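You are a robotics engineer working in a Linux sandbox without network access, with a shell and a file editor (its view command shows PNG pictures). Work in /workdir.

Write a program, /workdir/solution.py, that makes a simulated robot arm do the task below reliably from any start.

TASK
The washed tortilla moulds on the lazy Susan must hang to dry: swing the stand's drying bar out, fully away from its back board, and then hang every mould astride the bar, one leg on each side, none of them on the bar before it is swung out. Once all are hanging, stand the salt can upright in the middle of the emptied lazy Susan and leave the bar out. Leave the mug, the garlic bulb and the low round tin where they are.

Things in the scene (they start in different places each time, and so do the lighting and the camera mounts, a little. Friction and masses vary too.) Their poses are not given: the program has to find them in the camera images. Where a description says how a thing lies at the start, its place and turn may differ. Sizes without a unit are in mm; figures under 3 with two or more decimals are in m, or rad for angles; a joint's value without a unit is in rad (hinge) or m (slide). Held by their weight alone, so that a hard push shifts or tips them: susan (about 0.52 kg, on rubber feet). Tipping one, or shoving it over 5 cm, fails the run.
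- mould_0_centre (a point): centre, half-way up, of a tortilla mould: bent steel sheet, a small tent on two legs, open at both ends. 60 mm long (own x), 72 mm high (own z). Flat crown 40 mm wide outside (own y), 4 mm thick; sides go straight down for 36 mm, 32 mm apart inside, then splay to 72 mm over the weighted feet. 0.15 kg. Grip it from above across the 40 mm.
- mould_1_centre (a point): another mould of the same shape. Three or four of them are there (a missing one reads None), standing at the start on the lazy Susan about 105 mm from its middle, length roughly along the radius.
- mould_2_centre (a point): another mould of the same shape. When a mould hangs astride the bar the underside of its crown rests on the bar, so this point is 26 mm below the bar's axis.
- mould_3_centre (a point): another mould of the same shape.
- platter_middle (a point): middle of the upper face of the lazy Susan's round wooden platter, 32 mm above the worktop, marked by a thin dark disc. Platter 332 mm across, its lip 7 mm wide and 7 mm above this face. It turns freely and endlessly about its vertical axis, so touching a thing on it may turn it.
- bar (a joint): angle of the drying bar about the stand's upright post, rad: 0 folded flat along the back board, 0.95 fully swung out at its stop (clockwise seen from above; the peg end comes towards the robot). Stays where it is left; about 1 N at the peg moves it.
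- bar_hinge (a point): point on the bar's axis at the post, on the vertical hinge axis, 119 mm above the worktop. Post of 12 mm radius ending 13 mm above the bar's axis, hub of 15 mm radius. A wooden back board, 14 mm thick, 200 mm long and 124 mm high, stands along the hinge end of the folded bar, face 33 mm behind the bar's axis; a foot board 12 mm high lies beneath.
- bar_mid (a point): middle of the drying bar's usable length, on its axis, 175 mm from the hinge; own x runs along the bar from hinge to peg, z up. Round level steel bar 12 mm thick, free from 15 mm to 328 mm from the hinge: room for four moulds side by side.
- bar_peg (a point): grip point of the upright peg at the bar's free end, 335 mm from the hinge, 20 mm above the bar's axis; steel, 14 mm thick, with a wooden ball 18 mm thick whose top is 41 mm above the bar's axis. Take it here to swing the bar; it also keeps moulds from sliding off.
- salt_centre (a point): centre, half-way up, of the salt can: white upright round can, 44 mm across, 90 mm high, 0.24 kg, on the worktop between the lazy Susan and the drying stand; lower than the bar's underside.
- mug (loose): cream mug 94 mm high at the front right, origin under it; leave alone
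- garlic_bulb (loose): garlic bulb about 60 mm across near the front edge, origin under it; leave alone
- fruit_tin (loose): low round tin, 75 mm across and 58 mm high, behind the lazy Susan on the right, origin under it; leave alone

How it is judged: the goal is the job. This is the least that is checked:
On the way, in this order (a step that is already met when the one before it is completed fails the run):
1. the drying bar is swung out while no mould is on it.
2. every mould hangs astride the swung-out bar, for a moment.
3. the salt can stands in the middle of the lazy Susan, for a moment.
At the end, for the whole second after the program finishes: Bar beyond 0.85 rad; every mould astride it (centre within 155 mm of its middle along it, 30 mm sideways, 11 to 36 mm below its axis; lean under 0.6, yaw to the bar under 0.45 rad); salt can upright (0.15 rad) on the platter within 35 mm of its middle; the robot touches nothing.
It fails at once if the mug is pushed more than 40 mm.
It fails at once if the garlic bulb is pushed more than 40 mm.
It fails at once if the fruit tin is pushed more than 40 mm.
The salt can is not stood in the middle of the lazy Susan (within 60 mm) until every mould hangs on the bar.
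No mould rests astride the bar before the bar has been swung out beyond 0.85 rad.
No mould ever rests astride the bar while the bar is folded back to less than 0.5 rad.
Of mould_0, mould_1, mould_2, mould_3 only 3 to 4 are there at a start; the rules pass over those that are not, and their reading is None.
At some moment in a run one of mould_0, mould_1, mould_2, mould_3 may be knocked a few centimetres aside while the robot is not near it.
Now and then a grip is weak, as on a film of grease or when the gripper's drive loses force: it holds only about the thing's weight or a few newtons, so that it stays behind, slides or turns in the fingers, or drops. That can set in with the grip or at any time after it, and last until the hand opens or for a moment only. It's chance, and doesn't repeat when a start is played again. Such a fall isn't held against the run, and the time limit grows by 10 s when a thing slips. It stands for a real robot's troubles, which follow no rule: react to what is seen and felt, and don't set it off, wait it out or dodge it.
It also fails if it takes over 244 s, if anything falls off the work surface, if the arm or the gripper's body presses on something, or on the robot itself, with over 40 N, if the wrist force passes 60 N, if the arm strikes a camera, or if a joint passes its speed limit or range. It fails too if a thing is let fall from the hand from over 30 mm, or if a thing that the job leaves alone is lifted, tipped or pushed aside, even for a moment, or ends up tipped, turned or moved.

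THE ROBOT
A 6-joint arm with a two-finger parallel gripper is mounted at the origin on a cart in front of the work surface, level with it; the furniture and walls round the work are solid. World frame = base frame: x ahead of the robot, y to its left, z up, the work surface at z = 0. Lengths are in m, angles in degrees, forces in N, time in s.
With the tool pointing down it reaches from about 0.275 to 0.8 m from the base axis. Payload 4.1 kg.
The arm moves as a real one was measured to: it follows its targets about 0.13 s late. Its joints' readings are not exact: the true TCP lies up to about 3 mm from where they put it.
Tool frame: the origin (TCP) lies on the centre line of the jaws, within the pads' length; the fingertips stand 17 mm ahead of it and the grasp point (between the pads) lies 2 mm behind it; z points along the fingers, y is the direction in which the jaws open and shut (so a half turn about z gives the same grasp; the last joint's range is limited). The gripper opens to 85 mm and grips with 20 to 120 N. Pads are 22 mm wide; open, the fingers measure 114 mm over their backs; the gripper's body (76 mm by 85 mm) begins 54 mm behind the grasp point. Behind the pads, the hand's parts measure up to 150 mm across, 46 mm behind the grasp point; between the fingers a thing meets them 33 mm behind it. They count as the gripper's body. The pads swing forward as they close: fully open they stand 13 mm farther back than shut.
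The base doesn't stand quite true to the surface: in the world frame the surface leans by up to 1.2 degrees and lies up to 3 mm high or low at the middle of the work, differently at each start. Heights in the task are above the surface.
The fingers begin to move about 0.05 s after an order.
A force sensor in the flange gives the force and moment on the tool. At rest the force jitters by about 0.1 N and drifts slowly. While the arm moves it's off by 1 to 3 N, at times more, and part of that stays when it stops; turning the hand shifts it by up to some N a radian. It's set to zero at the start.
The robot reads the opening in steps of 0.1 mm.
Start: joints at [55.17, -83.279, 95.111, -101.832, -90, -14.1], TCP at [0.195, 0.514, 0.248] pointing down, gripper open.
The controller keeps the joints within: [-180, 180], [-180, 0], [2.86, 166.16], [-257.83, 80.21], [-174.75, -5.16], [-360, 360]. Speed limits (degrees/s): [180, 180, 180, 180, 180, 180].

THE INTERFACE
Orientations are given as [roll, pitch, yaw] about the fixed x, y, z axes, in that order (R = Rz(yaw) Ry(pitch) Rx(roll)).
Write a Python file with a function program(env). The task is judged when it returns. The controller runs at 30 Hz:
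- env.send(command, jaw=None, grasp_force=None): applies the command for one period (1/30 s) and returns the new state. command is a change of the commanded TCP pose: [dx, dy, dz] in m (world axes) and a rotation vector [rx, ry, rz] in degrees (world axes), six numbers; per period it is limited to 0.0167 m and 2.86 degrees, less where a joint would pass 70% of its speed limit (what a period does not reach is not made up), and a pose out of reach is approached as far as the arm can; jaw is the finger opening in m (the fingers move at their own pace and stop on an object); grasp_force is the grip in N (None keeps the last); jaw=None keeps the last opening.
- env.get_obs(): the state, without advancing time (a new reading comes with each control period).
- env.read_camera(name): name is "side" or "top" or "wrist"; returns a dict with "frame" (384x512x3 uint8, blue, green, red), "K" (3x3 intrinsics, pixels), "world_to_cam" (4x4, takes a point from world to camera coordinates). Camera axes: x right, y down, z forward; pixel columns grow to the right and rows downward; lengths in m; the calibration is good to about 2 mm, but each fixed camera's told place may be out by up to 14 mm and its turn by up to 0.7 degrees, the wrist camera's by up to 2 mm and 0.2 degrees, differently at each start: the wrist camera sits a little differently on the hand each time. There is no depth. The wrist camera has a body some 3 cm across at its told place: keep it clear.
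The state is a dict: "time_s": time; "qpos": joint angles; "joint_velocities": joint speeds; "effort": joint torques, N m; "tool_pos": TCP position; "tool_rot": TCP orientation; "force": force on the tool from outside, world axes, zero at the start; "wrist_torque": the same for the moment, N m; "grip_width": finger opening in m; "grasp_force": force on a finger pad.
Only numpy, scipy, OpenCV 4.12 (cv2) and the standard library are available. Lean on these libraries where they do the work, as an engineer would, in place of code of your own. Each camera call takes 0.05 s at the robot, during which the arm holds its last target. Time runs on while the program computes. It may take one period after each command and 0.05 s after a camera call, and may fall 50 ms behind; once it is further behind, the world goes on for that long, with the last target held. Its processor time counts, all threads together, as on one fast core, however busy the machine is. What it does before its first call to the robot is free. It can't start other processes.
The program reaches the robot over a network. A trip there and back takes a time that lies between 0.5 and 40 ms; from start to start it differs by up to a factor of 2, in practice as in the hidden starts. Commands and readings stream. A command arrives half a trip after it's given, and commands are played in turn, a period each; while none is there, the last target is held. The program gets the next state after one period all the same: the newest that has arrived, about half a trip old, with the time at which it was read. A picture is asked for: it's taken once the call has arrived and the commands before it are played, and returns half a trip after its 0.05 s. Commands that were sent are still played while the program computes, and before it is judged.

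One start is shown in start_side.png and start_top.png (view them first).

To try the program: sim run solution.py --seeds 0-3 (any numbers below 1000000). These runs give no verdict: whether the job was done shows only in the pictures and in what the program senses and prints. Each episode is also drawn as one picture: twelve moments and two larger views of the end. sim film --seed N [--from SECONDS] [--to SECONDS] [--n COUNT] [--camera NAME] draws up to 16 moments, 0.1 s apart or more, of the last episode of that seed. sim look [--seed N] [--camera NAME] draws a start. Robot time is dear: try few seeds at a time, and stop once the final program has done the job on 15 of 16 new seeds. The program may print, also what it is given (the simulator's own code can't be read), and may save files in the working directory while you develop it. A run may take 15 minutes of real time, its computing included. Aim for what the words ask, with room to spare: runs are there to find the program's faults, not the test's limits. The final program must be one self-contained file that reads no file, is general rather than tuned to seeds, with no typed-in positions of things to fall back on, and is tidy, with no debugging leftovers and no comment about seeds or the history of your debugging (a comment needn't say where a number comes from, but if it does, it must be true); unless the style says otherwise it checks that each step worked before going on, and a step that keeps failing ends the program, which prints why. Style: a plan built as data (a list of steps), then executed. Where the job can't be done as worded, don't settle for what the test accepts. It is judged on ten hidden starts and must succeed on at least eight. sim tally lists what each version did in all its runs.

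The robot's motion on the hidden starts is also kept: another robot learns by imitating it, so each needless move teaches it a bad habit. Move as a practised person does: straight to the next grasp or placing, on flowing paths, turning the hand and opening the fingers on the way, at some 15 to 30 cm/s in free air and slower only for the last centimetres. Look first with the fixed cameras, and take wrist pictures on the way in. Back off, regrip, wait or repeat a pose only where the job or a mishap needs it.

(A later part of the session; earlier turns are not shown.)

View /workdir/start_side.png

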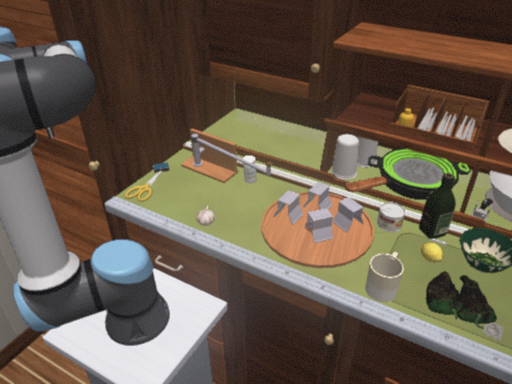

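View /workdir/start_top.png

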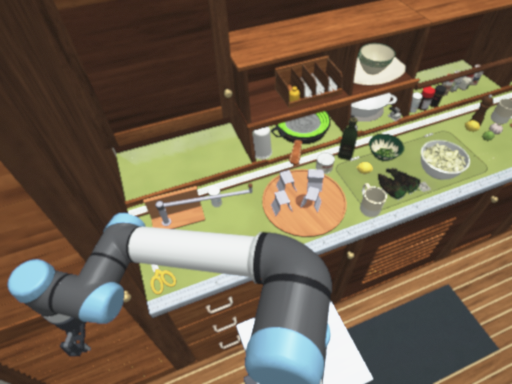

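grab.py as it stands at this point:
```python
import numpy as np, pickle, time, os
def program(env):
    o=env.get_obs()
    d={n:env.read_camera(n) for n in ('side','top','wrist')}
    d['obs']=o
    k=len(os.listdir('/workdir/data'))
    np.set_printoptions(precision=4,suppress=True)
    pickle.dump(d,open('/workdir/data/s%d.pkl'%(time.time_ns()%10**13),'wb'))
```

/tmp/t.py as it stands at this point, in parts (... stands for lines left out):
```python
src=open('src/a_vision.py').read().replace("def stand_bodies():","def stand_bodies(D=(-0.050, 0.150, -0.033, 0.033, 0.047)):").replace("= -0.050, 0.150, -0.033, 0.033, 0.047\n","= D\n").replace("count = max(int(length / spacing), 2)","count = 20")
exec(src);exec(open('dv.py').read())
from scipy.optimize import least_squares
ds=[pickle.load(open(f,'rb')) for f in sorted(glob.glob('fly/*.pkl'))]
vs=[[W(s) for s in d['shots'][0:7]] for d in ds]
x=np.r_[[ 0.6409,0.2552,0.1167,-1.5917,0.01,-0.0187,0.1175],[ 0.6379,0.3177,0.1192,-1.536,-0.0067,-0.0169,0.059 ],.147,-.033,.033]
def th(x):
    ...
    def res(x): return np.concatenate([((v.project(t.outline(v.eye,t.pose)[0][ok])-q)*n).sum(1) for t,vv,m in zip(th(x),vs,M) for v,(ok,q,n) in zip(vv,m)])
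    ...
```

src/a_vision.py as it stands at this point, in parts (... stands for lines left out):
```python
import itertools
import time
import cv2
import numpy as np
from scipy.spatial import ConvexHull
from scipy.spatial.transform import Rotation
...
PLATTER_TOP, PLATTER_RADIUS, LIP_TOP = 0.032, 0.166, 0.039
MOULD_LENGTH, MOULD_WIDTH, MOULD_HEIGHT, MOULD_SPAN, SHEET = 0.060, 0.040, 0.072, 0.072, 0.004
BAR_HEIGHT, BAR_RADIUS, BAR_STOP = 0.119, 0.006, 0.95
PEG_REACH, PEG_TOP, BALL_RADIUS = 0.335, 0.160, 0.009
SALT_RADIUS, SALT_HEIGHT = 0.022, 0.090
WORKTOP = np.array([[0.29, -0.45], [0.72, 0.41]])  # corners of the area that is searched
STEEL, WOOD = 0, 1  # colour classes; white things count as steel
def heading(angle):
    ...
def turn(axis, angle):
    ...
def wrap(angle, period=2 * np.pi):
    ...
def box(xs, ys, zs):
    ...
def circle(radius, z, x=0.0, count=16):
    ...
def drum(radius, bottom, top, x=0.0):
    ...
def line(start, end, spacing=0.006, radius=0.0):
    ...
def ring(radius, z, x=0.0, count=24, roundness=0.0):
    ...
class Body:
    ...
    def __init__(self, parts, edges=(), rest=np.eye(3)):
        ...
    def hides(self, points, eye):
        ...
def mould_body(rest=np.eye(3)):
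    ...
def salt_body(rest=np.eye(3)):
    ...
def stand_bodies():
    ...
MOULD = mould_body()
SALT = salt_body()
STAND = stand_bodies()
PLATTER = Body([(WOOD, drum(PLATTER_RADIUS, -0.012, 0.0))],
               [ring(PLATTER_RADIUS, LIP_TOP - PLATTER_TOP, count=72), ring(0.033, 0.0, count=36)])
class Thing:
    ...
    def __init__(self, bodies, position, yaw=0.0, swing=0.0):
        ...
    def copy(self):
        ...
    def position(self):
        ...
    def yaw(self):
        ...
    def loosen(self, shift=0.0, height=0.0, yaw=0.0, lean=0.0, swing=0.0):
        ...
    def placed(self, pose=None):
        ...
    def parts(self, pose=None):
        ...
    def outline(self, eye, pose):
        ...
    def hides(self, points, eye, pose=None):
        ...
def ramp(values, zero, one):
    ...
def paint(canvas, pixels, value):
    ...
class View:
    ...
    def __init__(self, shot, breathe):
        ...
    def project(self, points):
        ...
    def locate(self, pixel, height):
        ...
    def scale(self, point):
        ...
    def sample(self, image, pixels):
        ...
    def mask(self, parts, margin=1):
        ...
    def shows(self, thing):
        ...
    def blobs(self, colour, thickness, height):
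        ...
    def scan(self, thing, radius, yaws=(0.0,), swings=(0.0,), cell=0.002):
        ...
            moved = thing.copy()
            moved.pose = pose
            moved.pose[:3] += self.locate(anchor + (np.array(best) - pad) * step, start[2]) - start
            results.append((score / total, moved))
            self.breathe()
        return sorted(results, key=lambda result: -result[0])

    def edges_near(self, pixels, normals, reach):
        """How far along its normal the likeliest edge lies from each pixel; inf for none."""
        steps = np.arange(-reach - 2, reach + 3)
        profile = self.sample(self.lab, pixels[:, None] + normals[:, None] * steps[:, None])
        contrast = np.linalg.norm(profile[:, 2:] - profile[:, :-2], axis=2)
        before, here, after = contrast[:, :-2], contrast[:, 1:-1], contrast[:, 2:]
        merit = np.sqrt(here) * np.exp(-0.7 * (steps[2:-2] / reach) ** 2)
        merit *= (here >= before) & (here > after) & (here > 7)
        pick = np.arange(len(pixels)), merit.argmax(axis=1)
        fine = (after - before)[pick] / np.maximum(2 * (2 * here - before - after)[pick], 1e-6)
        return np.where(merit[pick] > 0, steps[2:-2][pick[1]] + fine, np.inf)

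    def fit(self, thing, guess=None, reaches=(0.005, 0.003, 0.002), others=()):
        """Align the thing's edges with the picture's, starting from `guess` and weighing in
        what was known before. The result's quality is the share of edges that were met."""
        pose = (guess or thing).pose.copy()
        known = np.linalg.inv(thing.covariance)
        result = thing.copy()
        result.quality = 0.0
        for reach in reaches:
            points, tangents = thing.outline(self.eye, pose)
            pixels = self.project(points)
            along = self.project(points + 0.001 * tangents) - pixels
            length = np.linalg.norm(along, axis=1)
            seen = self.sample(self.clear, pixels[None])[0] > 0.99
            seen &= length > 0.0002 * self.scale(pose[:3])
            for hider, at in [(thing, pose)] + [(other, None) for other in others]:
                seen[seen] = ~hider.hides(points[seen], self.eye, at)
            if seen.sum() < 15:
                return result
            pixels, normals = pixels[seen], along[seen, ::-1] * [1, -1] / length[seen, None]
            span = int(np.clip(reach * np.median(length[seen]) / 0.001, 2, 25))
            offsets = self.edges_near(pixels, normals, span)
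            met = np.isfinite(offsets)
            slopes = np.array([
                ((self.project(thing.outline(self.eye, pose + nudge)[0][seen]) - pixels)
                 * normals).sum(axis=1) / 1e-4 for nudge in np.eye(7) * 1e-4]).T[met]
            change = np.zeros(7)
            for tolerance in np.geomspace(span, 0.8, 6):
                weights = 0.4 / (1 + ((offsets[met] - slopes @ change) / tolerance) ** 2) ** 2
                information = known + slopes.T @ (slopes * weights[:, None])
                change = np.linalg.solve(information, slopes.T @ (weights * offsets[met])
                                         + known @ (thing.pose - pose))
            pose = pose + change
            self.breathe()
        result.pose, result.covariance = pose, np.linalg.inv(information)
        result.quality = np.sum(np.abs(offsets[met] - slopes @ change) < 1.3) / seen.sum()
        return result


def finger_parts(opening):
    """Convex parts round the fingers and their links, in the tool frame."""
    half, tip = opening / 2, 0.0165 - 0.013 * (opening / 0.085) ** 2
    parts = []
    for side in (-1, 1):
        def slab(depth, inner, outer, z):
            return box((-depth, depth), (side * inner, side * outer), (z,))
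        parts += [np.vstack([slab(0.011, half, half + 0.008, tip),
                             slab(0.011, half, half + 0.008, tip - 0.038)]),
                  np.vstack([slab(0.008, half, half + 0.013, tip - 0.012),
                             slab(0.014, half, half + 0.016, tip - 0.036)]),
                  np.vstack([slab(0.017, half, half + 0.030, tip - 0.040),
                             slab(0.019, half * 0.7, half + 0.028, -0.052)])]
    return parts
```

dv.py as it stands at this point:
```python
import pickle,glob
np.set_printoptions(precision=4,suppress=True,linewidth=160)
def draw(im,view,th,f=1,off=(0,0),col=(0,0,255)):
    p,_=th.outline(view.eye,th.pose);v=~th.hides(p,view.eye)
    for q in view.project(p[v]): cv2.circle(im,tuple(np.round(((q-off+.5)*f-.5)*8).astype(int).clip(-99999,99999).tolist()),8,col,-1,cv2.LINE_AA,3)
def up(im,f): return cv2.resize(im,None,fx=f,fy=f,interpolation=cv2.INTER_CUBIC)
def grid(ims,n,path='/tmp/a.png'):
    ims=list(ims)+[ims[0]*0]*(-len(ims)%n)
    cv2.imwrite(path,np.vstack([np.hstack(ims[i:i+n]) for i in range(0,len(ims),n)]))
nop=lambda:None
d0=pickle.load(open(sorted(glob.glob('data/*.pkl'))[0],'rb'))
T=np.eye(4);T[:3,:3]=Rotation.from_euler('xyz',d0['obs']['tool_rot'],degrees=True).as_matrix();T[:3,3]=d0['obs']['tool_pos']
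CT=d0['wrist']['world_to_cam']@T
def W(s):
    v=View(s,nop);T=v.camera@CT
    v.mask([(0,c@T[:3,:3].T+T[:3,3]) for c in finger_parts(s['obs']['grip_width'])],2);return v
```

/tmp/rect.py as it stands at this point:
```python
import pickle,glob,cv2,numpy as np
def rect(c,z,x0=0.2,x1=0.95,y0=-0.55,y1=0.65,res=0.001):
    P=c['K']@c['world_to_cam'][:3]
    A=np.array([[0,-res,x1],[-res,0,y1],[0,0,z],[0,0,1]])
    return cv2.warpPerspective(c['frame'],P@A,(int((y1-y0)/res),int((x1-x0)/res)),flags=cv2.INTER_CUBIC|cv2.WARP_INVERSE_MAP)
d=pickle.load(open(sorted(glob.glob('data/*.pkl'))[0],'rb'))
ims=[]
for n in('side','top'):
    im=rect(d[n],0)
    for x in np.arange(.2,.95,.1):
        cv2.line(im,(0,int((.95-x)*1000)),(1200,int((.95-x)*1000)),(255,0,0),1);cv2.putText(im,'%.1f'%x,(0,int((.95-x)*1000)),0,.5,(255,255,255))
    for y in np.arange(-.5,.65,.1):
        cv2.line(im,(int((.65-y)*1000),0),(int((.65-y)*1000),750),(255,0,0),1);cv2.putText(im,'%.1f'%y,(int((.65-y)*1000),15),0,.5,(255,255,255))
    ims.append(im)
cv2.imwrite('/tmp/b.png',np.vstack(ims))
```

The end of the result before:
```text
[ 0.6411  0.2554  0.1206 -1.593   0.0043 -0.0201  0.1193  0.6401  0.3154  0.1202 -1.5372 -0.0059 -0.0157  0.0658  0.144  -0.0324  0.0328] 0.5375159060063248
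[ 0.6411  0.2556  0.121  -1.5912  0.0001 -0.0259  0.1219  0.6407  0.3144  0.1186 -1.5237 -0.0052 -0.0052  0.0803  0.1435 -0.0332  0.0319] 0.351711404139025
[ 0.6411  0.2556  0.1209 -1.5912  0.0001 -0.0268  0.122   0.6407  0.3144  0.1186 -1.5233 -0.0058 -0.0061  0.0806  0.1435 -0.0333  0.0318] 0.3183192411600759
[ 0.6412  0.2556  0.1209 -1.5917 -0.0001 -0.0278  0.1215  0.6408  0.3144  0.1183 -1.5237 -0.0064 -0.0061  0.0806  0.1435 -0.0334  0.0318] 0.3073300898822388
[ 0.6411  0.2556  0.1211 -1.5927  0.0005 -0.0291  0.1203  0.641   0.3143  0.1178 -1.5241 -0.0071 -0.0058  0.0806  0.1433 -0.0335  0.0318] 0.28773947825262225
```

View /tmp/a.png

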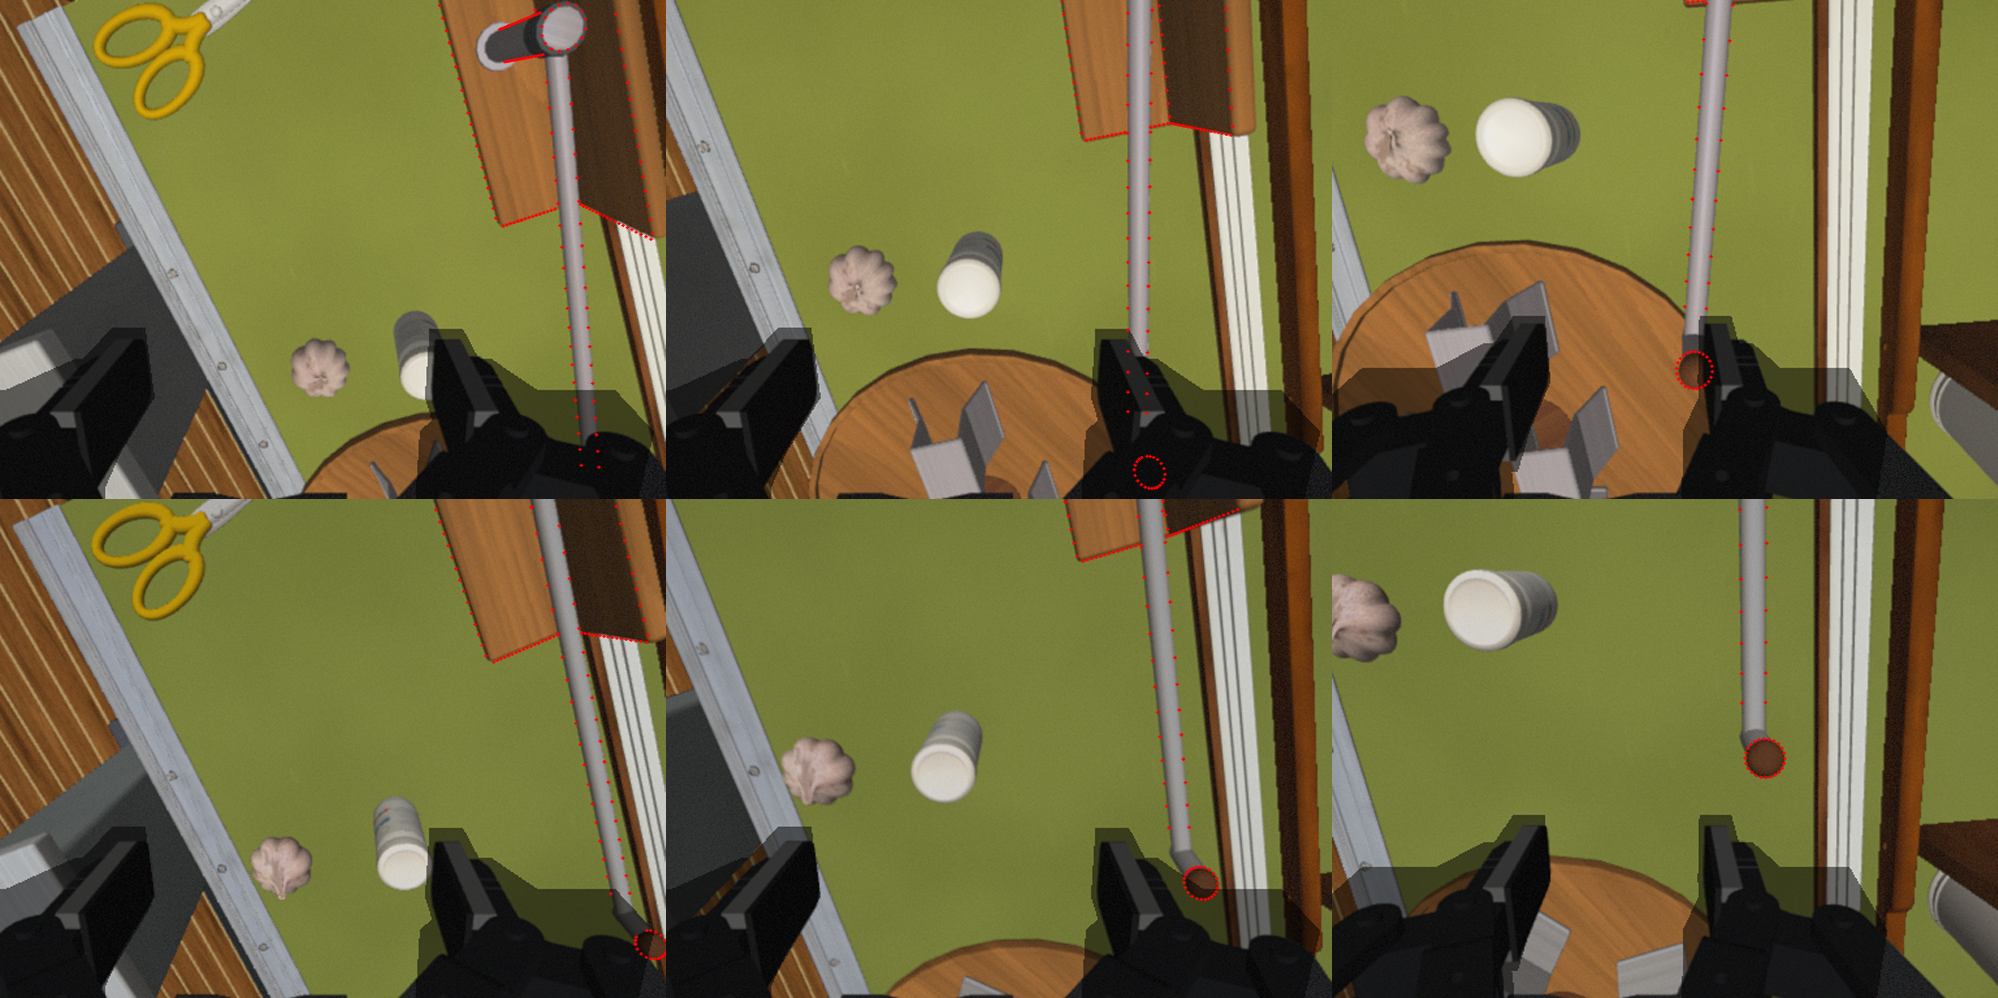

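```bash
cd /workdir; python3 - <<'E'
s=open('src/a_vision.py').read()
s=s.replace("-0.050, 0.150, -0.033, 0.033, 0.047","-0.056, 0.144, -0.0335, 0.033, 0.047")
s=s.replace("""slab(0.017, half, half + 0.030, tip - 0.040),
                             slab(0.019, half * 0.7, half + 0.028, -0.052)""","""slab(0.014, half, half + 0.030, tip - 0.047),
                             slab(0.016, half * 0.8, half + 0.030, -0.055)""")
s=s.replace('''    def edges_near(''','''    def agreement(self, thing):
        """Overlap of the thing's silhouette with the steel-coloured patch it lies on, 0 to 1."""
        shape = [self.project(corners) for _, corners in thing.parts()]
        band = int(0.005 * self.scale(thing.position)) + 1
        low = np.clip(np.vstack(shape).min(axis=0) - band, 0, self.clear.shape[::-1]).astype(int)
        high = np.clip(np.vstack(shape).max(axis=0) + band, 0, self.clear.shape[::-1]).astype(int)
        if np.any(high <= low):
            return 0.0
        area = np.s_[low[1]:high[1], low[0]:high[0]]
        inside = np.zeros(self.clear[area].shape, np.uint8)
        for outline in shape:
            paint(inside, outline - low, 1)
        around = cv2.dilate(inside, np.ones((2 * band + 1,) * 2, np.uint8)) - inside
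        steel = self.colours[STEEL][area] * self.clear[area]
        return np.sum(steel * inside) / (np.sum(self.clear[area] * inside + steel * around) + 1)

    def edges_near(''')
s=s.replace('''

def finger_parts''','''
    def match(self, thing, radius, yaws=(0.0,), tries=1, others=()):
        """The steel thing as best seen within this radius, at any of these turns.
        Its quality covers both its edges and its silhouette."""
        results = []
        for _, guess in self.scan(thing, radius, yaws)[:tries]:
            if np.linalg.norm((guess.position - thing.position)) > 0.012:
                guess = self.scan(guess, 0.01)[0][1]
            guess.loosen(shift=0.005, yaw=0.1)
            fitted = self.fit(guess, others=others)
            fitted.quality *= self.agreement(fitted)
            results.append(fitted)
            if fitted.quality > 0.75:
                break
        return max(results, key=lambda result: result.quality)


def finger_parts''')
s=s.replace("        return result\n\n\n    def match","        return result\n\n    def match")
open('src/a_vision.py','w').write(s)
E
cat > /tmp/t.py <<'E'
exec(open('src/a_vision.py').read());exec(open('dv.py').read())
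ds=[pickle.load(open(f,'rb')) for f in sorted(glob.glob('data/*.pkl'))+sorted(glob.glob('fly/*.pkl'))]
Y=np.arange(12)*np.pi/12
def moulds(v,pl,least=.45):
    found=[]
    seeds=[p for p in v.blobs(STEEL,.018,PLATTER_TOP+.036) if np.linalg.norm((p-pl)[:2])<.17]
    c=[v.match(Thing([MOULD],p),.035,Y,2) for p in seeds]
    print('   ',np.array([m.quality for m in c]))
    while c:
        c.sort(key=lambda m:-m.quality);m=c.pop(0)
        if m.quality<least:break
        if all(np.linalg.norm(m.position-o.position)>.05 for o in found): found.append(m)
    return found
ims=[]
for d in ds:
    t=time.process_time()
    v=View(d['side'],nop)
    area=np.zeros(v.clear.shape,np.uint8);paint(area,v.project(box(*(WORKTOP+[[-.05],[.05]]).T,(0,))),1)
    cl=v.clear.copy();v.clear*=area
    pls=[v.scan(Thing([PLATTER],p),.15,cell=.006)[0] for p in v.blobs(WOOD,.03,PLATTER_TOP)];v.clear=cl
    pl=max((v.fit(v.scan(p,.02,cell=.003)[0][1]) for s,p in pls),key=lambda t:t.quality)
    t1=time.process_time()
    ms=moulds(v,pl.position)
    t2=time.process_time()
    ss=[v.match(Thing([SALT],p),.03) for p in v.blobs(STEEL,.028,.045) if p[1]>pl.position[1] and np.linalg.norm((p-pl.position)[:2])>.17 and p[0]>.33]
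    print(len(pls),pl.position,round(pl.quality,2),len(ms),np.array([np.linalg.norm((m.position-pl.position)[:2]) for m in ms]),np.array([s.quality for s in ss]),np.array([t1-t,t2-t1,time.process_time()-t2]))
    im=up(d['side']['frame'][120:290,170:400],2.2)
    for th in ms+[max(ss,key=lambda s:s.quality)]: draw(im,v,th,2.2,(170,120))
    ims.append(im)
grid(ims,4)
ims=[]
for d,p in zip(ds[-2:],([.456,-.204,0],[.48,-.28,0])):
    for s in d['shots'][5:]:
        v=W(s);t=time.process_time();ms=moulds(v,np.array(p));t=time.process_time()-t
        ss=[v.match(Thing([SALT],q),.03) for q in v.blobs(STEEL,.028,.045) if q[1]>-.05]
        ss=[s for s in ss if s.quality>.4]
        for m in sorted(ms,key=lambda m:m.pose[0])+ss:print(m.pose[:6],round(m.quality,2),round(v.shows(m),2))
        print(t)
        im=s['frame'].copy()
        for th in ms+ss: draw(im,v,th)
        ims.append(im)
grid(ims,4,'/tmp/b.png')
E
OPENBLAS_NUM_THREADS=1 python3 /tmp/t.py
```

View /tmp/a.png

View /tmp/b.png

```text
    [0.8088 0.6227 0.6969 0.6315 0.6942 0.2477]
18 [ 0.4996 -0.2129  0.0279] 0.8 3 [0.0672 0.0916 0.0774] [0.827  0.8285 0.3791 0.184  0.1231 0.1712 0.3688 0.3688] [0.7697 0.5173 0.1223]
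    [0.7502 0.7514 0.7678 0.7666 0.7537 0.7438]
7 [ 0.4083 -0.2353  0.0273] 0.81 3 [0.0613 0.0666 0.1113] [0.8035 0.3948 0.1666 0.3216 0.2308] [0.2721 0.4664 0.0913]
    [0.7283 0.8173 0.7285 0.8173 0.7727 0.765  0.6831 0.807  0.3055 0.2171 0.3249]
16 [ 0.5011 -0.2105  0.0287] 0.7 4 [0.0884 0.0864 0.0882 0.0751] [0.8121 0.1894 0.3296] [0.3588 0.9398 0.0712]
    [0.7506 0.7504 0.8111 0.81   0.6784 0.0524 0.1935]
9 [ 0.4857 -0.194   0.031 ] 0.91 3 [0.0885 0.0769 0.1043] [0.6708 0.1303 0.6708 0.6708 0.415 ] [0.2496 0.5957 0.1319]
    [0.8107 0.4936 0.8107 0.8194 0.7831 0.7923 0.3224]
8 [ 0.5158 -0.1732  0.0316] 0.77 3 [0.0782 0.0858 0.1088] [0.7156 0.714  0.115  0.5511 0.2976 0.3922 0.5734] [0.2072 0.6652 0.1193]
    [0.8789 0.8789 0.7519 0.7444 0.8201 0.8222 0.1992]
10 [ 0.5044 -0.268   0.0317] 0.9 3 [0.1001 0.05   0.1025] [0.1183 0.7935 0.7935 0.4002] [0.1874 0.4676 0.0621]
    [0.3984 0.6891 0.7672 0.7767 0.7767]
13 [ 0.4721 -0.2151  0.0267] 0.86 2 [0.0962 0.021 ] [0.7338 0.7338 0.1637 0.1871 0.1528 0.3859] [0.2212 0.3672 0.0852]
    [0.7873 0.7746 0.8027 0.8027 0.6854 0.8039 0.2377 0.6973]
8 [ 0.5279 -0.1792  0.0287] 0.74 4 [0.0899 0.082  0.081  0.1063] [0.0978 0.6981 0.6981 0.6964] [0.2692 0.4946 0.0516]
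    [0.8211 0.8435 0.7807 0.7891 0.7039 0.7028 0.2654]
8 [ 0.4703 -0.2166  0.0291] 0.77 4 [0.0669 0.0775 0.0931 0.095 ] [0.6969 0.6974 0.053 ] [0.1464 0.4774 0.0397]
    [0.7803 0.7975 0.6767 0.6859 0.5912 0.1905]
11 [ 0.5208 -0.1528  0.0314] 0.86 3 [0.099  0.0918 0.0943] [0.3693 0.6558 0.6558 0.6558 0.3767] [0.2692 0.4624 0.1016]
    [0.7722 0.8812 0.8812 0.5422 0.7279 0.7348 0.542 ]
10 [ 0.4859 -0.1721  0.0299] 0.7 4 [0.0684 0.0937 0.0929 0.0895] [0.2363 0.1904 0.8452 0.8452 0.8452 0.4095] [0.2027 0.5209 0.0963]
    [0.8269 0.7837 0.831  0.8269 0.831  0.712  0.7132 0.2403 0.439 ]
13 [ 0.4833 -0.2476  0.0279] 0.76 4 [0.0598 0.0911 0.105  0.1114] [0.1131 0.8487 0.8466 0.8487 0.3945] [0.2296 0.889  0.1197]
    [0.7745 0.8451 0.8269 0.8451 0.7745 0.5156 0.5196]
17 [ 0.5073 -0.1889  0.0287] 0.85 4 [0.0953 0.0576 0.0935 0.0762] [0.2849 0.6827 0.6693 0.3906 0.3906] [0.51   0.7003 0.1169]
    [0.7926 0.7336 0.7343 0.6874 0.6874 0.0836 0.7384]
9 [ 0.5142 -0.2313  0.0302] 0.69 3 [0.0476 0.0795 0.0849] [0.1085 0.8427 0.8427 0.2181 0.163  0.1634 0.3902] [0.1922 0.7443 0.1609]
    [0.7021 0.8075 0.728  0.7468 0.7593 0.7593]
19 [ 0.4558 -0.204   0.0299] 0.73 4 [0.1012 0.0918 0.0845 0.0333] [0.0762 0.8522 0.8667 0.1892 0.1946 0.3724] [0.4017 0.4162 0.0831]
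    [0.8491 0.825  0.8491 0.825  0.6535 0.6417 0.8491 0.6535]
13 [ 0.4792 -0.2798  0.0307] 0.77 4 [0.0751 0.094  0.0982 0.0984] [0.4375 0.3181 0.8473 0.8615 0.3771] [0.2102 0.5363 0.0704]
    [0.6227 0.2081 0.7966 0.7376 0.3029 0.7358]
[ 0.4525 -0.0969  0.0623  1.6096  0.0012 -0.0057] 0.8 0.99
[ 0.4787 -0.2874  0.0647 -0.093  -0.0016 -0.0018] 0.62 0.7
[ 0.488  -0.189   0.0638  1.6264 -0.0001 -0.0056] 0.74 1.0
[ 0.5016  0.041   0.0377  0.0002 -0.0016 -0.0038] 0.96 1.0
0.523654711999999
    [0.8935 0.7838 0.7787 0.7785 0.9215 0.8864]
[ 0.3775 -0.2102  0.0639  2.9273 -0.0064  0.0017] 0.92 0.55
[ 0.4519 -0.0963  0.0609  1.6212  0.004  -0.0086] 0.89 1.0
[ 0.477  -0.2903  0.0618  3.0203 -0.0026  0.0005] 0.78 0.9
[ 0.4874 -0.1897  0.0624  1.6258  0.001  -0.0074] 0.78 1.0
[ 0.5019  0.0404  0.0409  0.0001 -0.0065 -0.0081] 0.77 1.0
0.40592886800000016
    [0.8614 0.9633 0.8876 0.8193 0.1512]
[ 0.3744 -0.2104  0.0604  2.9333  0.0002 -0.0047] 0.82 1.0
[ 0.4512 -0.0953  0.0616  1.6281 -0.001  -0.0093] 0.86 1.0
[ 0.4769 -0.2898  0.0619 -0.0907 -0.0003 -0.0049] 0.89 0.84
[ 0.4865 -0.189   0.0614  1.6384  0.0023 -0.0098] 0.96 1.0
0.32084008100000005
    [0.8512 0.9651 0.872  0.8605 0.8834 0.0883]
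[ 0.3742 -0.2103  0.0602  2.9341  0.0001 -0.0048] 0.86 0.91
[ 0.4509 -0.0951  0.0607  1.6245  0.0003 -0.0099] 0.85 1.0
[ 0.4768 -0.2898  0.0617 -0.0915 -0.0024 -0.0044] 0.88 0.75
[ 0.4864 -0.1889  0.0611  1.6386  0.0026 -0.0106] 0.97 1.0
0.4072641560000001
    [0.8375 0.9759 0.8657 0.8653 0.7847]
[ 0.3757 -0.2093  0.0633  2.9245 -0.0044  0.0018] 0.78 0.53
[ 0.4511 -0.095   0.0613  1.6252  0.0031 -0.0098] 0.84 0.97
[ 0.4768 -0.2897  0.0625 -0.0954 -0.0068 -0.0031] 0.87 0.57
[ 0.4864 -0.189   0.061   1.6385  0.0035 -0.0114] 0.98 1.0
0.3269894220000005
    [0.7767 0.8021 0.9452 0.9019]
[ 0.3779 -0.2095  0.0628 -0.2103  0.0066  0.0012] 0.78 0.5
[ 0.4539 -0.0949  0.0632  1.6155 -0.0019 -0.0082] 0.8 1.0
[ 0.4789 -0.2893  0.0605 -0.0898  0.0011 -0.0042] 0.9 1.0
[ 0.489  -0.1882  0.0596  1.6361  0.0035 -0.01  ] 0.95 1.0
[ 0.504   0.0402  0.0448 -0.     -0.0033 -0.0022] 0.68 0.61
0.27129996000000034
    [0.9576 0.965  0.7211 0.7166]
[ 0.4124 -0.3411  0.0671  1.6457  0.0007  0.0023] 0.72 0.3
[ 0.4408 -0.206   0.0633  2.3984 -0.0039  0.0033] 0.96 0.57
[ 0.5582 -0.2596  0.0667  0.2515 -0.0004 -0.0006] 0.96 0.2
[0.4859 0.0568 0.0396 0.0002 0.0016 0.0009] 0.69 1.0
0.328052833000001
    [0.942  0.1113 0.9548]
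[ 0.4409 -0.2059  0.0641  2.409  -0.0035  0.0011] 0.95 0.65
[ 0.5581 -0.2622  0.0617  0.2469 -0.0057 -0.0023] 0.94 0.9
[ 0.4861  0.0574  0.0393  0.      0.0015 -0.0046] 0.63 1.0
0.21759996700000173
    [0.9592 0.8844 0.8994 0.1041 0.6586]
[ 0.4122 -0.3435  0.0648  1.6462 -0.0004  0.0018] 0.66 0.45
[ 0.4398 -0.2049  0.061   2.4106  0.0001 -0.0007] 0.88 1.0
[ 0.5224 -0.3782  0.06    0.3107 -0.0047 -0.0026] 0.9 1.0
[ 0.5575 -0.2603  0.0611  0.2547  0.0028 -0.0015] 0.96 1.0
0.3644349949999999
    [0.9683 0.8953 0.8902 0.7495 0.1414]
[ 0.4154 -0.341   0.0685  1.6501 -0.0004 -0.0012] 0.75 0.3
[ 0.4395 -0.2048  0.0601  2.4113  0.0012 -0.0004] 0.9 1.0
[ 0.5225 -0.3777  0.0606  0.312  -0.0045 -0.0017] 0.89 1.0
[ 0.5574 -0.2602  0.0604  0.2547  0.0025 -0.0016] 0.97 1.0
0.37918571000000156
    [0.9749 0.7782 0.9335 0.7674]
[ 0.4395 -0.2046  0.0617  2.4122 -0.0008 -0.0001] 0.93 0.89
[ 0.5221 -0.3789  0.0598  0.3072 -0.0077 -0.0002] 0.78 0.9
[ 0.5574 -0.2603  0.0612  0.2538  0.0023 -0.0021] 0.97 1.0
0.3135502619999997
    [0.962  0.9571 0.8654 0.7275 0.7092]
[ 0.4145 -0.3416  0.0624  1.6547  0.0025 -0.002 ] 0.73 0.9
[ 0.4448 -0.2016  0.0609  2.4095  0.0111 -0.0071] 0.96 1.0
[ 0.5271 -0.3754  0.0593  0.3163 -0.0035 -0.0065] 0.96 0.94
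[ 0.5619 -0.2574  0.0614  0.2507  0.001  -0.0024] 0.87 1.0
[ 0.4928  0.0654  0.0438  0.      0.     -0.0006] 0.9 0.39
0.3916524819999978
```

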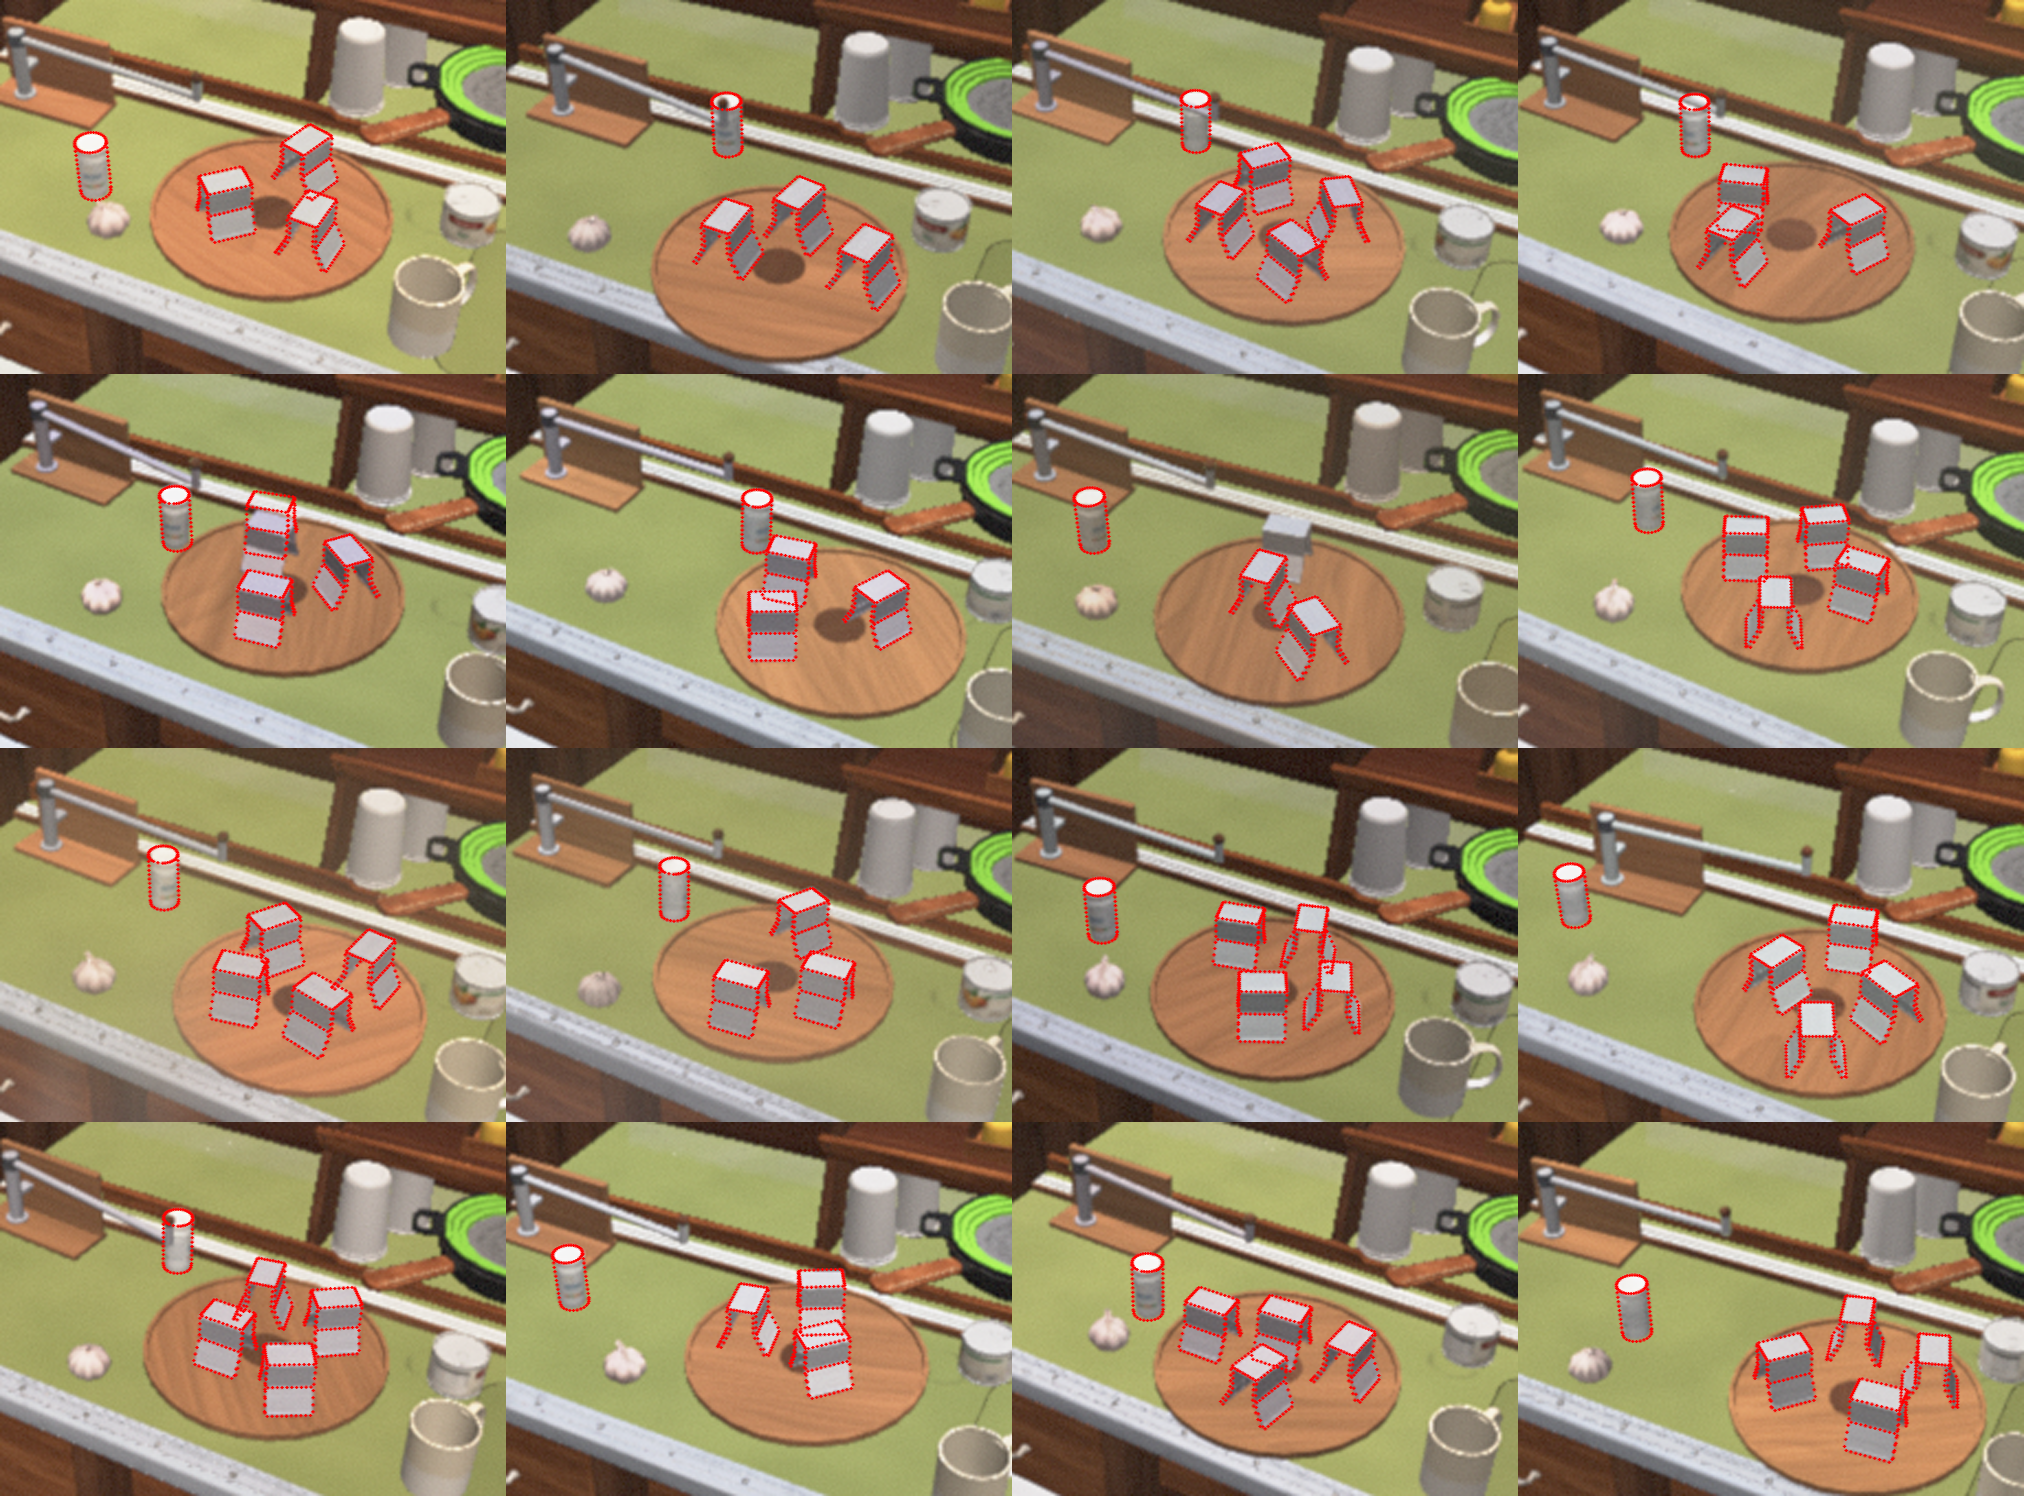

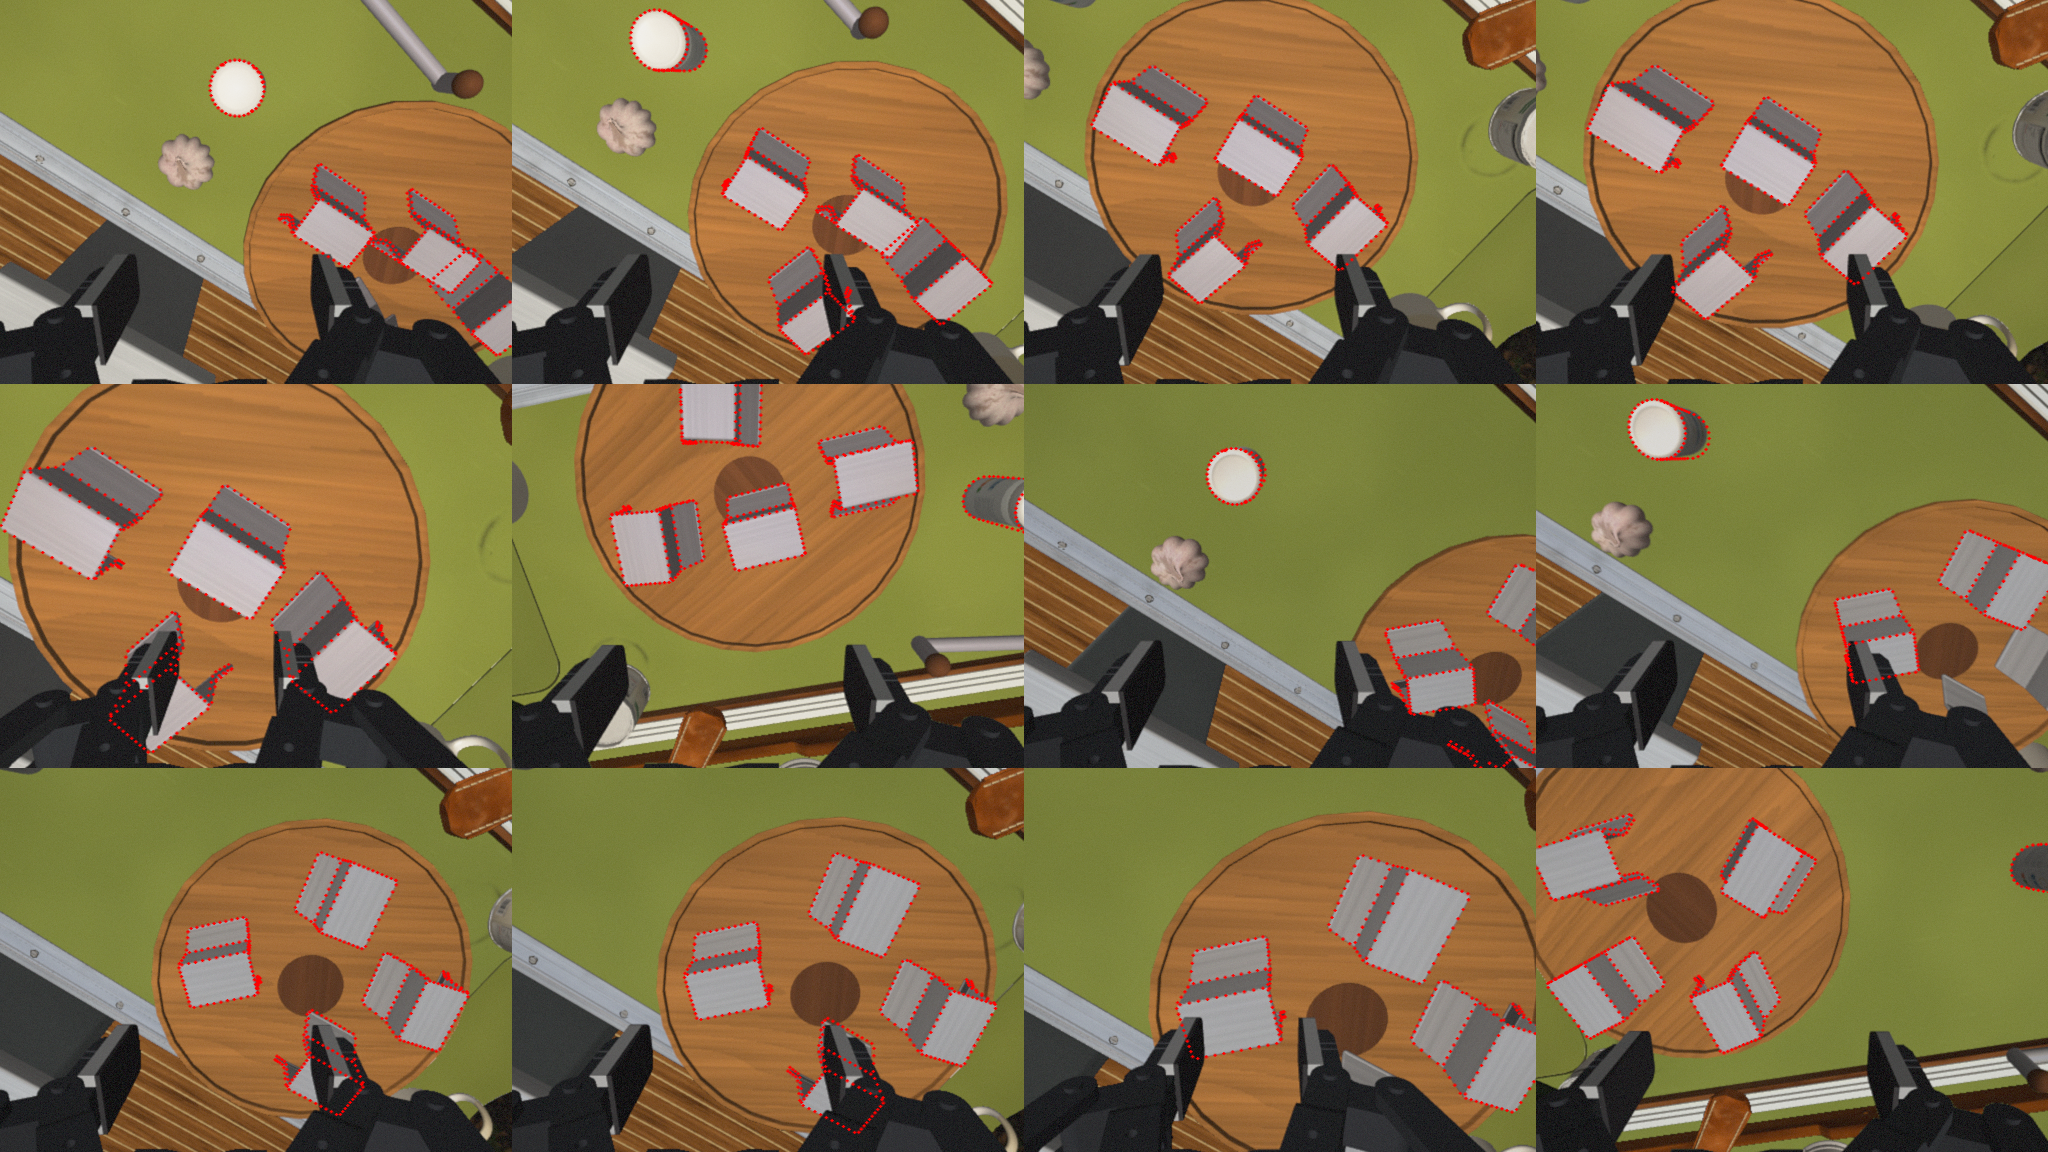

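```bash
cd /workdir; cat > /tmp/t.py <<'E'
exec(open('src/a_vision.py').read());exec(open('dv.py').read())
from scipy.optimize import least_squares
ds=[pickle.load(open(f,'rb')) for f in sorted(glob.glob('fly/*.pkl'))]
def tri(vs,t,extra):
    # free pose + uniform scale, per-group residual report
    x=np.r_[t.pose[:6],1.]
    def out(x,v):
        p,tt=t.outline(v.eye,np.r_[x[:6],0]);return x[:3]+(p-x[:3])*[x[6],x[6],1],tt,p
    for span in (6,4,3,2):
        m=[]
        for v in vs:
            p,tt,p0=out(x,v);px=v.project(p);al=v.project(p+.001*tt)-px;L=np.linalg.norm(al,axis=1);n=al[:,::-1]*[1,-1]/L[:,None]
            o=v.edges_near(px,n,span);ok=(v.sample(v.clear,px[None])[0]>.99)&~t.hides(p0,v.eye,np.r_[x[:6],0])&np.isfinite(o)&(L>.3)
            m.append((ok,px[ok]+n[ok]*o[ok,None],n[ok]))
        res=lambda x:np.r_[np.concatenate([((v.project(out(x,v)[0][ok])-q)*n).sum(1) for v,(ok,q,n) in zip(vs,m)]),x[4:6]/.005]
        r=least_squares(res,x,loss='cauchy',f_scale=span/4,max_nfev=10,x_scale=.001);x=r.x
    print(extra,x,np.median(abs(r.fun)).round(2))
for d,ms,pl,sa in zip(ds,([[0.4512,-0.0953,0.0616,1.6281],[0.4865,-0.189,0.0614,1.6384],[0.4769,-0.2898,0.0619,-0.0907]],[[0.4398,-0.2049,0.061,2.4106],[0.5575,-0.2603,0.0611,0.2547]]),([.456,-.19,.03],[.48,-.28,.03]),([0.5016,0.041,0.04],[0.4859,0.0568,0.04])):
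    vs=[W(s) for s in d['shots']]
    for m in ms: tri(vs[5:10],Thing([MOULD],m[:3],m[3]),'mould')
    tri(vs[1:7],Thing([SALT],sa),'salt')
    p=vs[7].scan(Thing([PLATTER],pl),.05,cell=.003)[0][1]
    for k in (6,7,9,10):
        f=vs[k].fit(p,None,(.008,.005,.003,.002));print('pl',f.pose,f.quality)
    tri(vs[5:10],f,'platter')
E
OPENBLAS_NUM_THREADS=1 python3 /tmp/t.py
```

```bash
cd /workdir; sim run grab.py --seeds 16-39 | tail -1; cat > /tmp/t2.py <<'E'
exec(open('src/a_vision.py').read());exec(open('dv.py').read())
ds=[pickle.load(open(f,'rb')) for f in sorted(glob.glob('data/*.pkl'))+sorted(glob.glob('fly/*.pkl'))]
rows=[]
for d in ds:
    v=View(d['side'],nop)
    seeds=[p+[0,0.05,BAR_HEIGHT-.012] for p in v.blobs(WOOD,.02,.012) if p[1]>.03 and p[0]>.5 and p[1]<.36]
    s,st=max((v.scan(Thing(STAND[:1],p,-np.pi/2),.1,cell=.005)[0] for p in seeds),key=lambda a:a[0])
    s,st=v.scan(st,.02,np.arange(-.24,.25,.06),cell=.003)[0]
    st.bodies=STAND
    s2,st=v.scan(st,.004,swings=np.arange(-.06,.3,.03),cell=.003)[0]
    st=v.fit(st)
    ss=[v.match(Thing([SALT],p),.03) for p in v.blobs(STEEL,.028,.045) if p[1]>-.15 and p[0]>.33]
    s=max(ss,key=lambda s:s.quality)
    u=heading(st.yaw-.95);r=s.position-st.position
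    rows.append([*st.pose[[0,1,3,6]],st.quality,*s.position[:2],s.quality,r@u,np.cross(u,r)[2]])
rows=np.array(rows);print(rows[np.argsort(abs(rows[:,-1]))].round(3))
E
OPENBLAS_NUM_THREADS=1 python3 /tmp/t2.py
```

```text
mould [ 0.4526 -0.096   0.0643  1.6232 -0.0009 -0.0168  0.9816] 0.33
mould [ 0.4877 -0.1888  0.0643  1.6369 -0.0008 -0.023   0.9805] 0.29
mould [ 0.4778 -0.2888  0.0638 -0.0893 -0.0079 -0.0169  0.984 ] 0.46
salt [ 0.5036  0.0386  0.043  -0.3139 -0.0527 -0.0254  0.9728] 0.44
pl [ 0.455  -0.1987  0.0265  0.0001 -0.002   0.0013  0.    ] 0.5652173913043478
pl [ 0.4546 -0.1981  0.0251  0.0001  0.0025 -0.0055  0.    ] 0.6236559139784946
pl [ 0.4528 -0.1983  0.0288  0.      0.0006 -0.004   0.    ] 0.38271604938271603
pl [ 0.4533 -0.1976  0.0226  0.0002  0.0014  0.0054  0.    ] 0.5058823529411764
platter [ 0.4545 -0.1932  0.0294  0.1747 -0.0215  0.003   0.9705] 0.59
mould [ 0.4418 -0.204   0.0663  2.4116  0.      0.0027  0.974 ] 0.32
mould [ 0.5575 -0.2581  0.0673  0.2565 -0.0013 -0.0075  0.9729] 0.32
salt [ 0.4903  0.0573  0.0455 -0.8315  0.0218 -0.0355  0.9738] 0.36
pl [ 0.4659 -0.2981  0.0296  0.      0.0013 -0.      0.    ] 0.6575342465753424
pl [ 0.4653 -0.2962  0.0246  0.0002 -0.0007 -0.0009  0.    ] 0.74
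pl [ 0.4593 -0.2991  0.0252  0.0001  0.0002  0.0011  0.    ] 0.390625
pl [ 0.4684 -0.2988  0.0216  0.0002 -0.      0.0015  0.    ] 0.4794520547945205
platter [ 0.467  -0.2952  0.024  -0.1135 -0.0253 -0.0179  0.9885] 0.58
```

```text
24 run
[[ 0.635  0.264 -1.57   0.068  0.888  0.54   0.184  0.818  0.124  0.01 ]
 [ 0.637  0.284 -1.547  0.068  0.874  0.483  0.139  0.68   0.21   0.024]
 [ 0.628  0.261 -1.551  0.115  0.901  0.479  0.093  0.817  0.22   0.046]
 [ 0.597  0.276 -1.523  0.023  0.928  0.492  0.127  0.863  0.174  0.052]
 [ 0.631  0.304 -1.652  0.043  0.87   0.438  0.127  0.87   0.256  0.054]
 [ 0.625  0.3   -1.579  0.079  0.878  0.428  0.084  0.82   0.285  0.063]
 [ 0.631  0.18  -1.541 -0.015  0.911  0.529  0.184  0.849  0.079 -0.065]
 [ 0.641  0.325 -1.524  0.088  0.883  0.509  0.129  0.845  0.225  0.073]
 [ 0.635  0.308 -1.525  0.079  0.843  0.558  0.149  0.838  0.16   0.078]
 [ 0.658  0.314 -1.579  0.081  0.919  0.509  0.111  0.886  0.239  0.08 ]
 [ 0.633  0.324 -1.633  0.084  0.864  0.515  0.153  0.843  0.191  0.082]
 [ 0.633  0.272 -1.669  0.028  0.865  0.525  0.11   0.734  0.175  0.087]
 [ 0.634  0.269 -1.554  0.051  0.915  0.451  0.015  0.769  0.298  0.095]
 [ 0.611  0.271 -1.582  0.069  0.901  0.462  0.048  0.829  0.25   0.098]
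 [ 0.65   0.247 -1.603  0.123  0.897  0.505  0.032  0.867  0.24   0.098]
 [ 0.644  0.328 -1.648  0.097  0.86   0.525  0.123  0.871  0.209  0.114]
 [ 0.671  0.348 -1.559  0.051  0.883  0.511  0.08   0.861  0.287  0.121]
 [ 0.618  0.282 -1.587 -0.021  0.865  0.536  0.071  0.844  0.188  0.127]
 [ 0.639  0.283 -1.67   0.117  0.846  0.496  0.051  0.871  0.239  0.129]
 [ 0.658  0.282 -1.586  0.066  0.901  0.536  0.029  0.861  0.244  0.139]
 [ 0.611  0.252 -1.542  0.098  0.794  0.502 -0.007  0.875  0.244  0.141]
 [ 0.631  0.324 -1.581  0.065  0.892  0.58   0.111  0.698  0.164  0.145]
 [ 0.614  0.267 -1.649  0.121  0.865  0.519  0.03   0.871  0.204  0.153]
 [ 0.638  0.292 -1.574  0.098  0.869  0.644  0.082  0.622  0.117  0.174]
 [ 0.623  0.312 -1.653  0.023  0.839  0.606  0.097  0.734  0.125  0.176]
 [ 0.642  0.309 -1.631  0.02   0.91   0.612  0.075  0.697  0.15   0.182]
 [ 0.619  0.256 -1.612  0.093  0.897  0.572 -0.004  0.697  0.182  0.192]
 [ 0.653  0.344 -1.566  0.026  0.892  0.62   0.071  0.656  0.186  0.201]
 [ 0.611  0.315 -1.649  0.135  0.833  0.555  0.032  0.736  0.194  0.213]
 [ 0.629  0.265 -1.651  0.036  0.874  0.666  0.036  0.775  0.086  0.216]
 [ 0.658  0.338 -1.661  0.107  0.878  0.583  0.037  0.716  0.217  0.222]
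 [ 0.61   0.314 -1.544  0.025  0.896  0.595  0.022  0.764  0.188  0.223]
 [ 0.542  0.232 -1.619  0.108  0.919  0.676  0.051  0.797 -0.015  0.224]
 [ 0.629  0.321 -1.613  0.049  0.82   0.642  0.054  0.671  0.134  0.231]
 [ 0.64   0.284 -1.62   0.042  0.91   0.63  -0.001  0.677  0.163  0.235]
 [ 0.631  0.279 -1.603  0.054  0.848  0.667  0.017  0.812  0.115  0.238]
 [ 0.62   0.316 -1.617  0.134  0.829  0.654  0.034  0.683  0.124  0.255]
 [ 0.629  0.247 -1.643  0.134  0.901  0.652 -0.041  0.803  0.131  0.258]
 [ 0.574  0.259 -1.587  0.053  0.901  0.665  0.005  0.777  0.069  0.261]
 [ 0.654  0.315 -1.599 -0.013  0.883  0.651 -0.067  0.794  0.216  0.315]]
```

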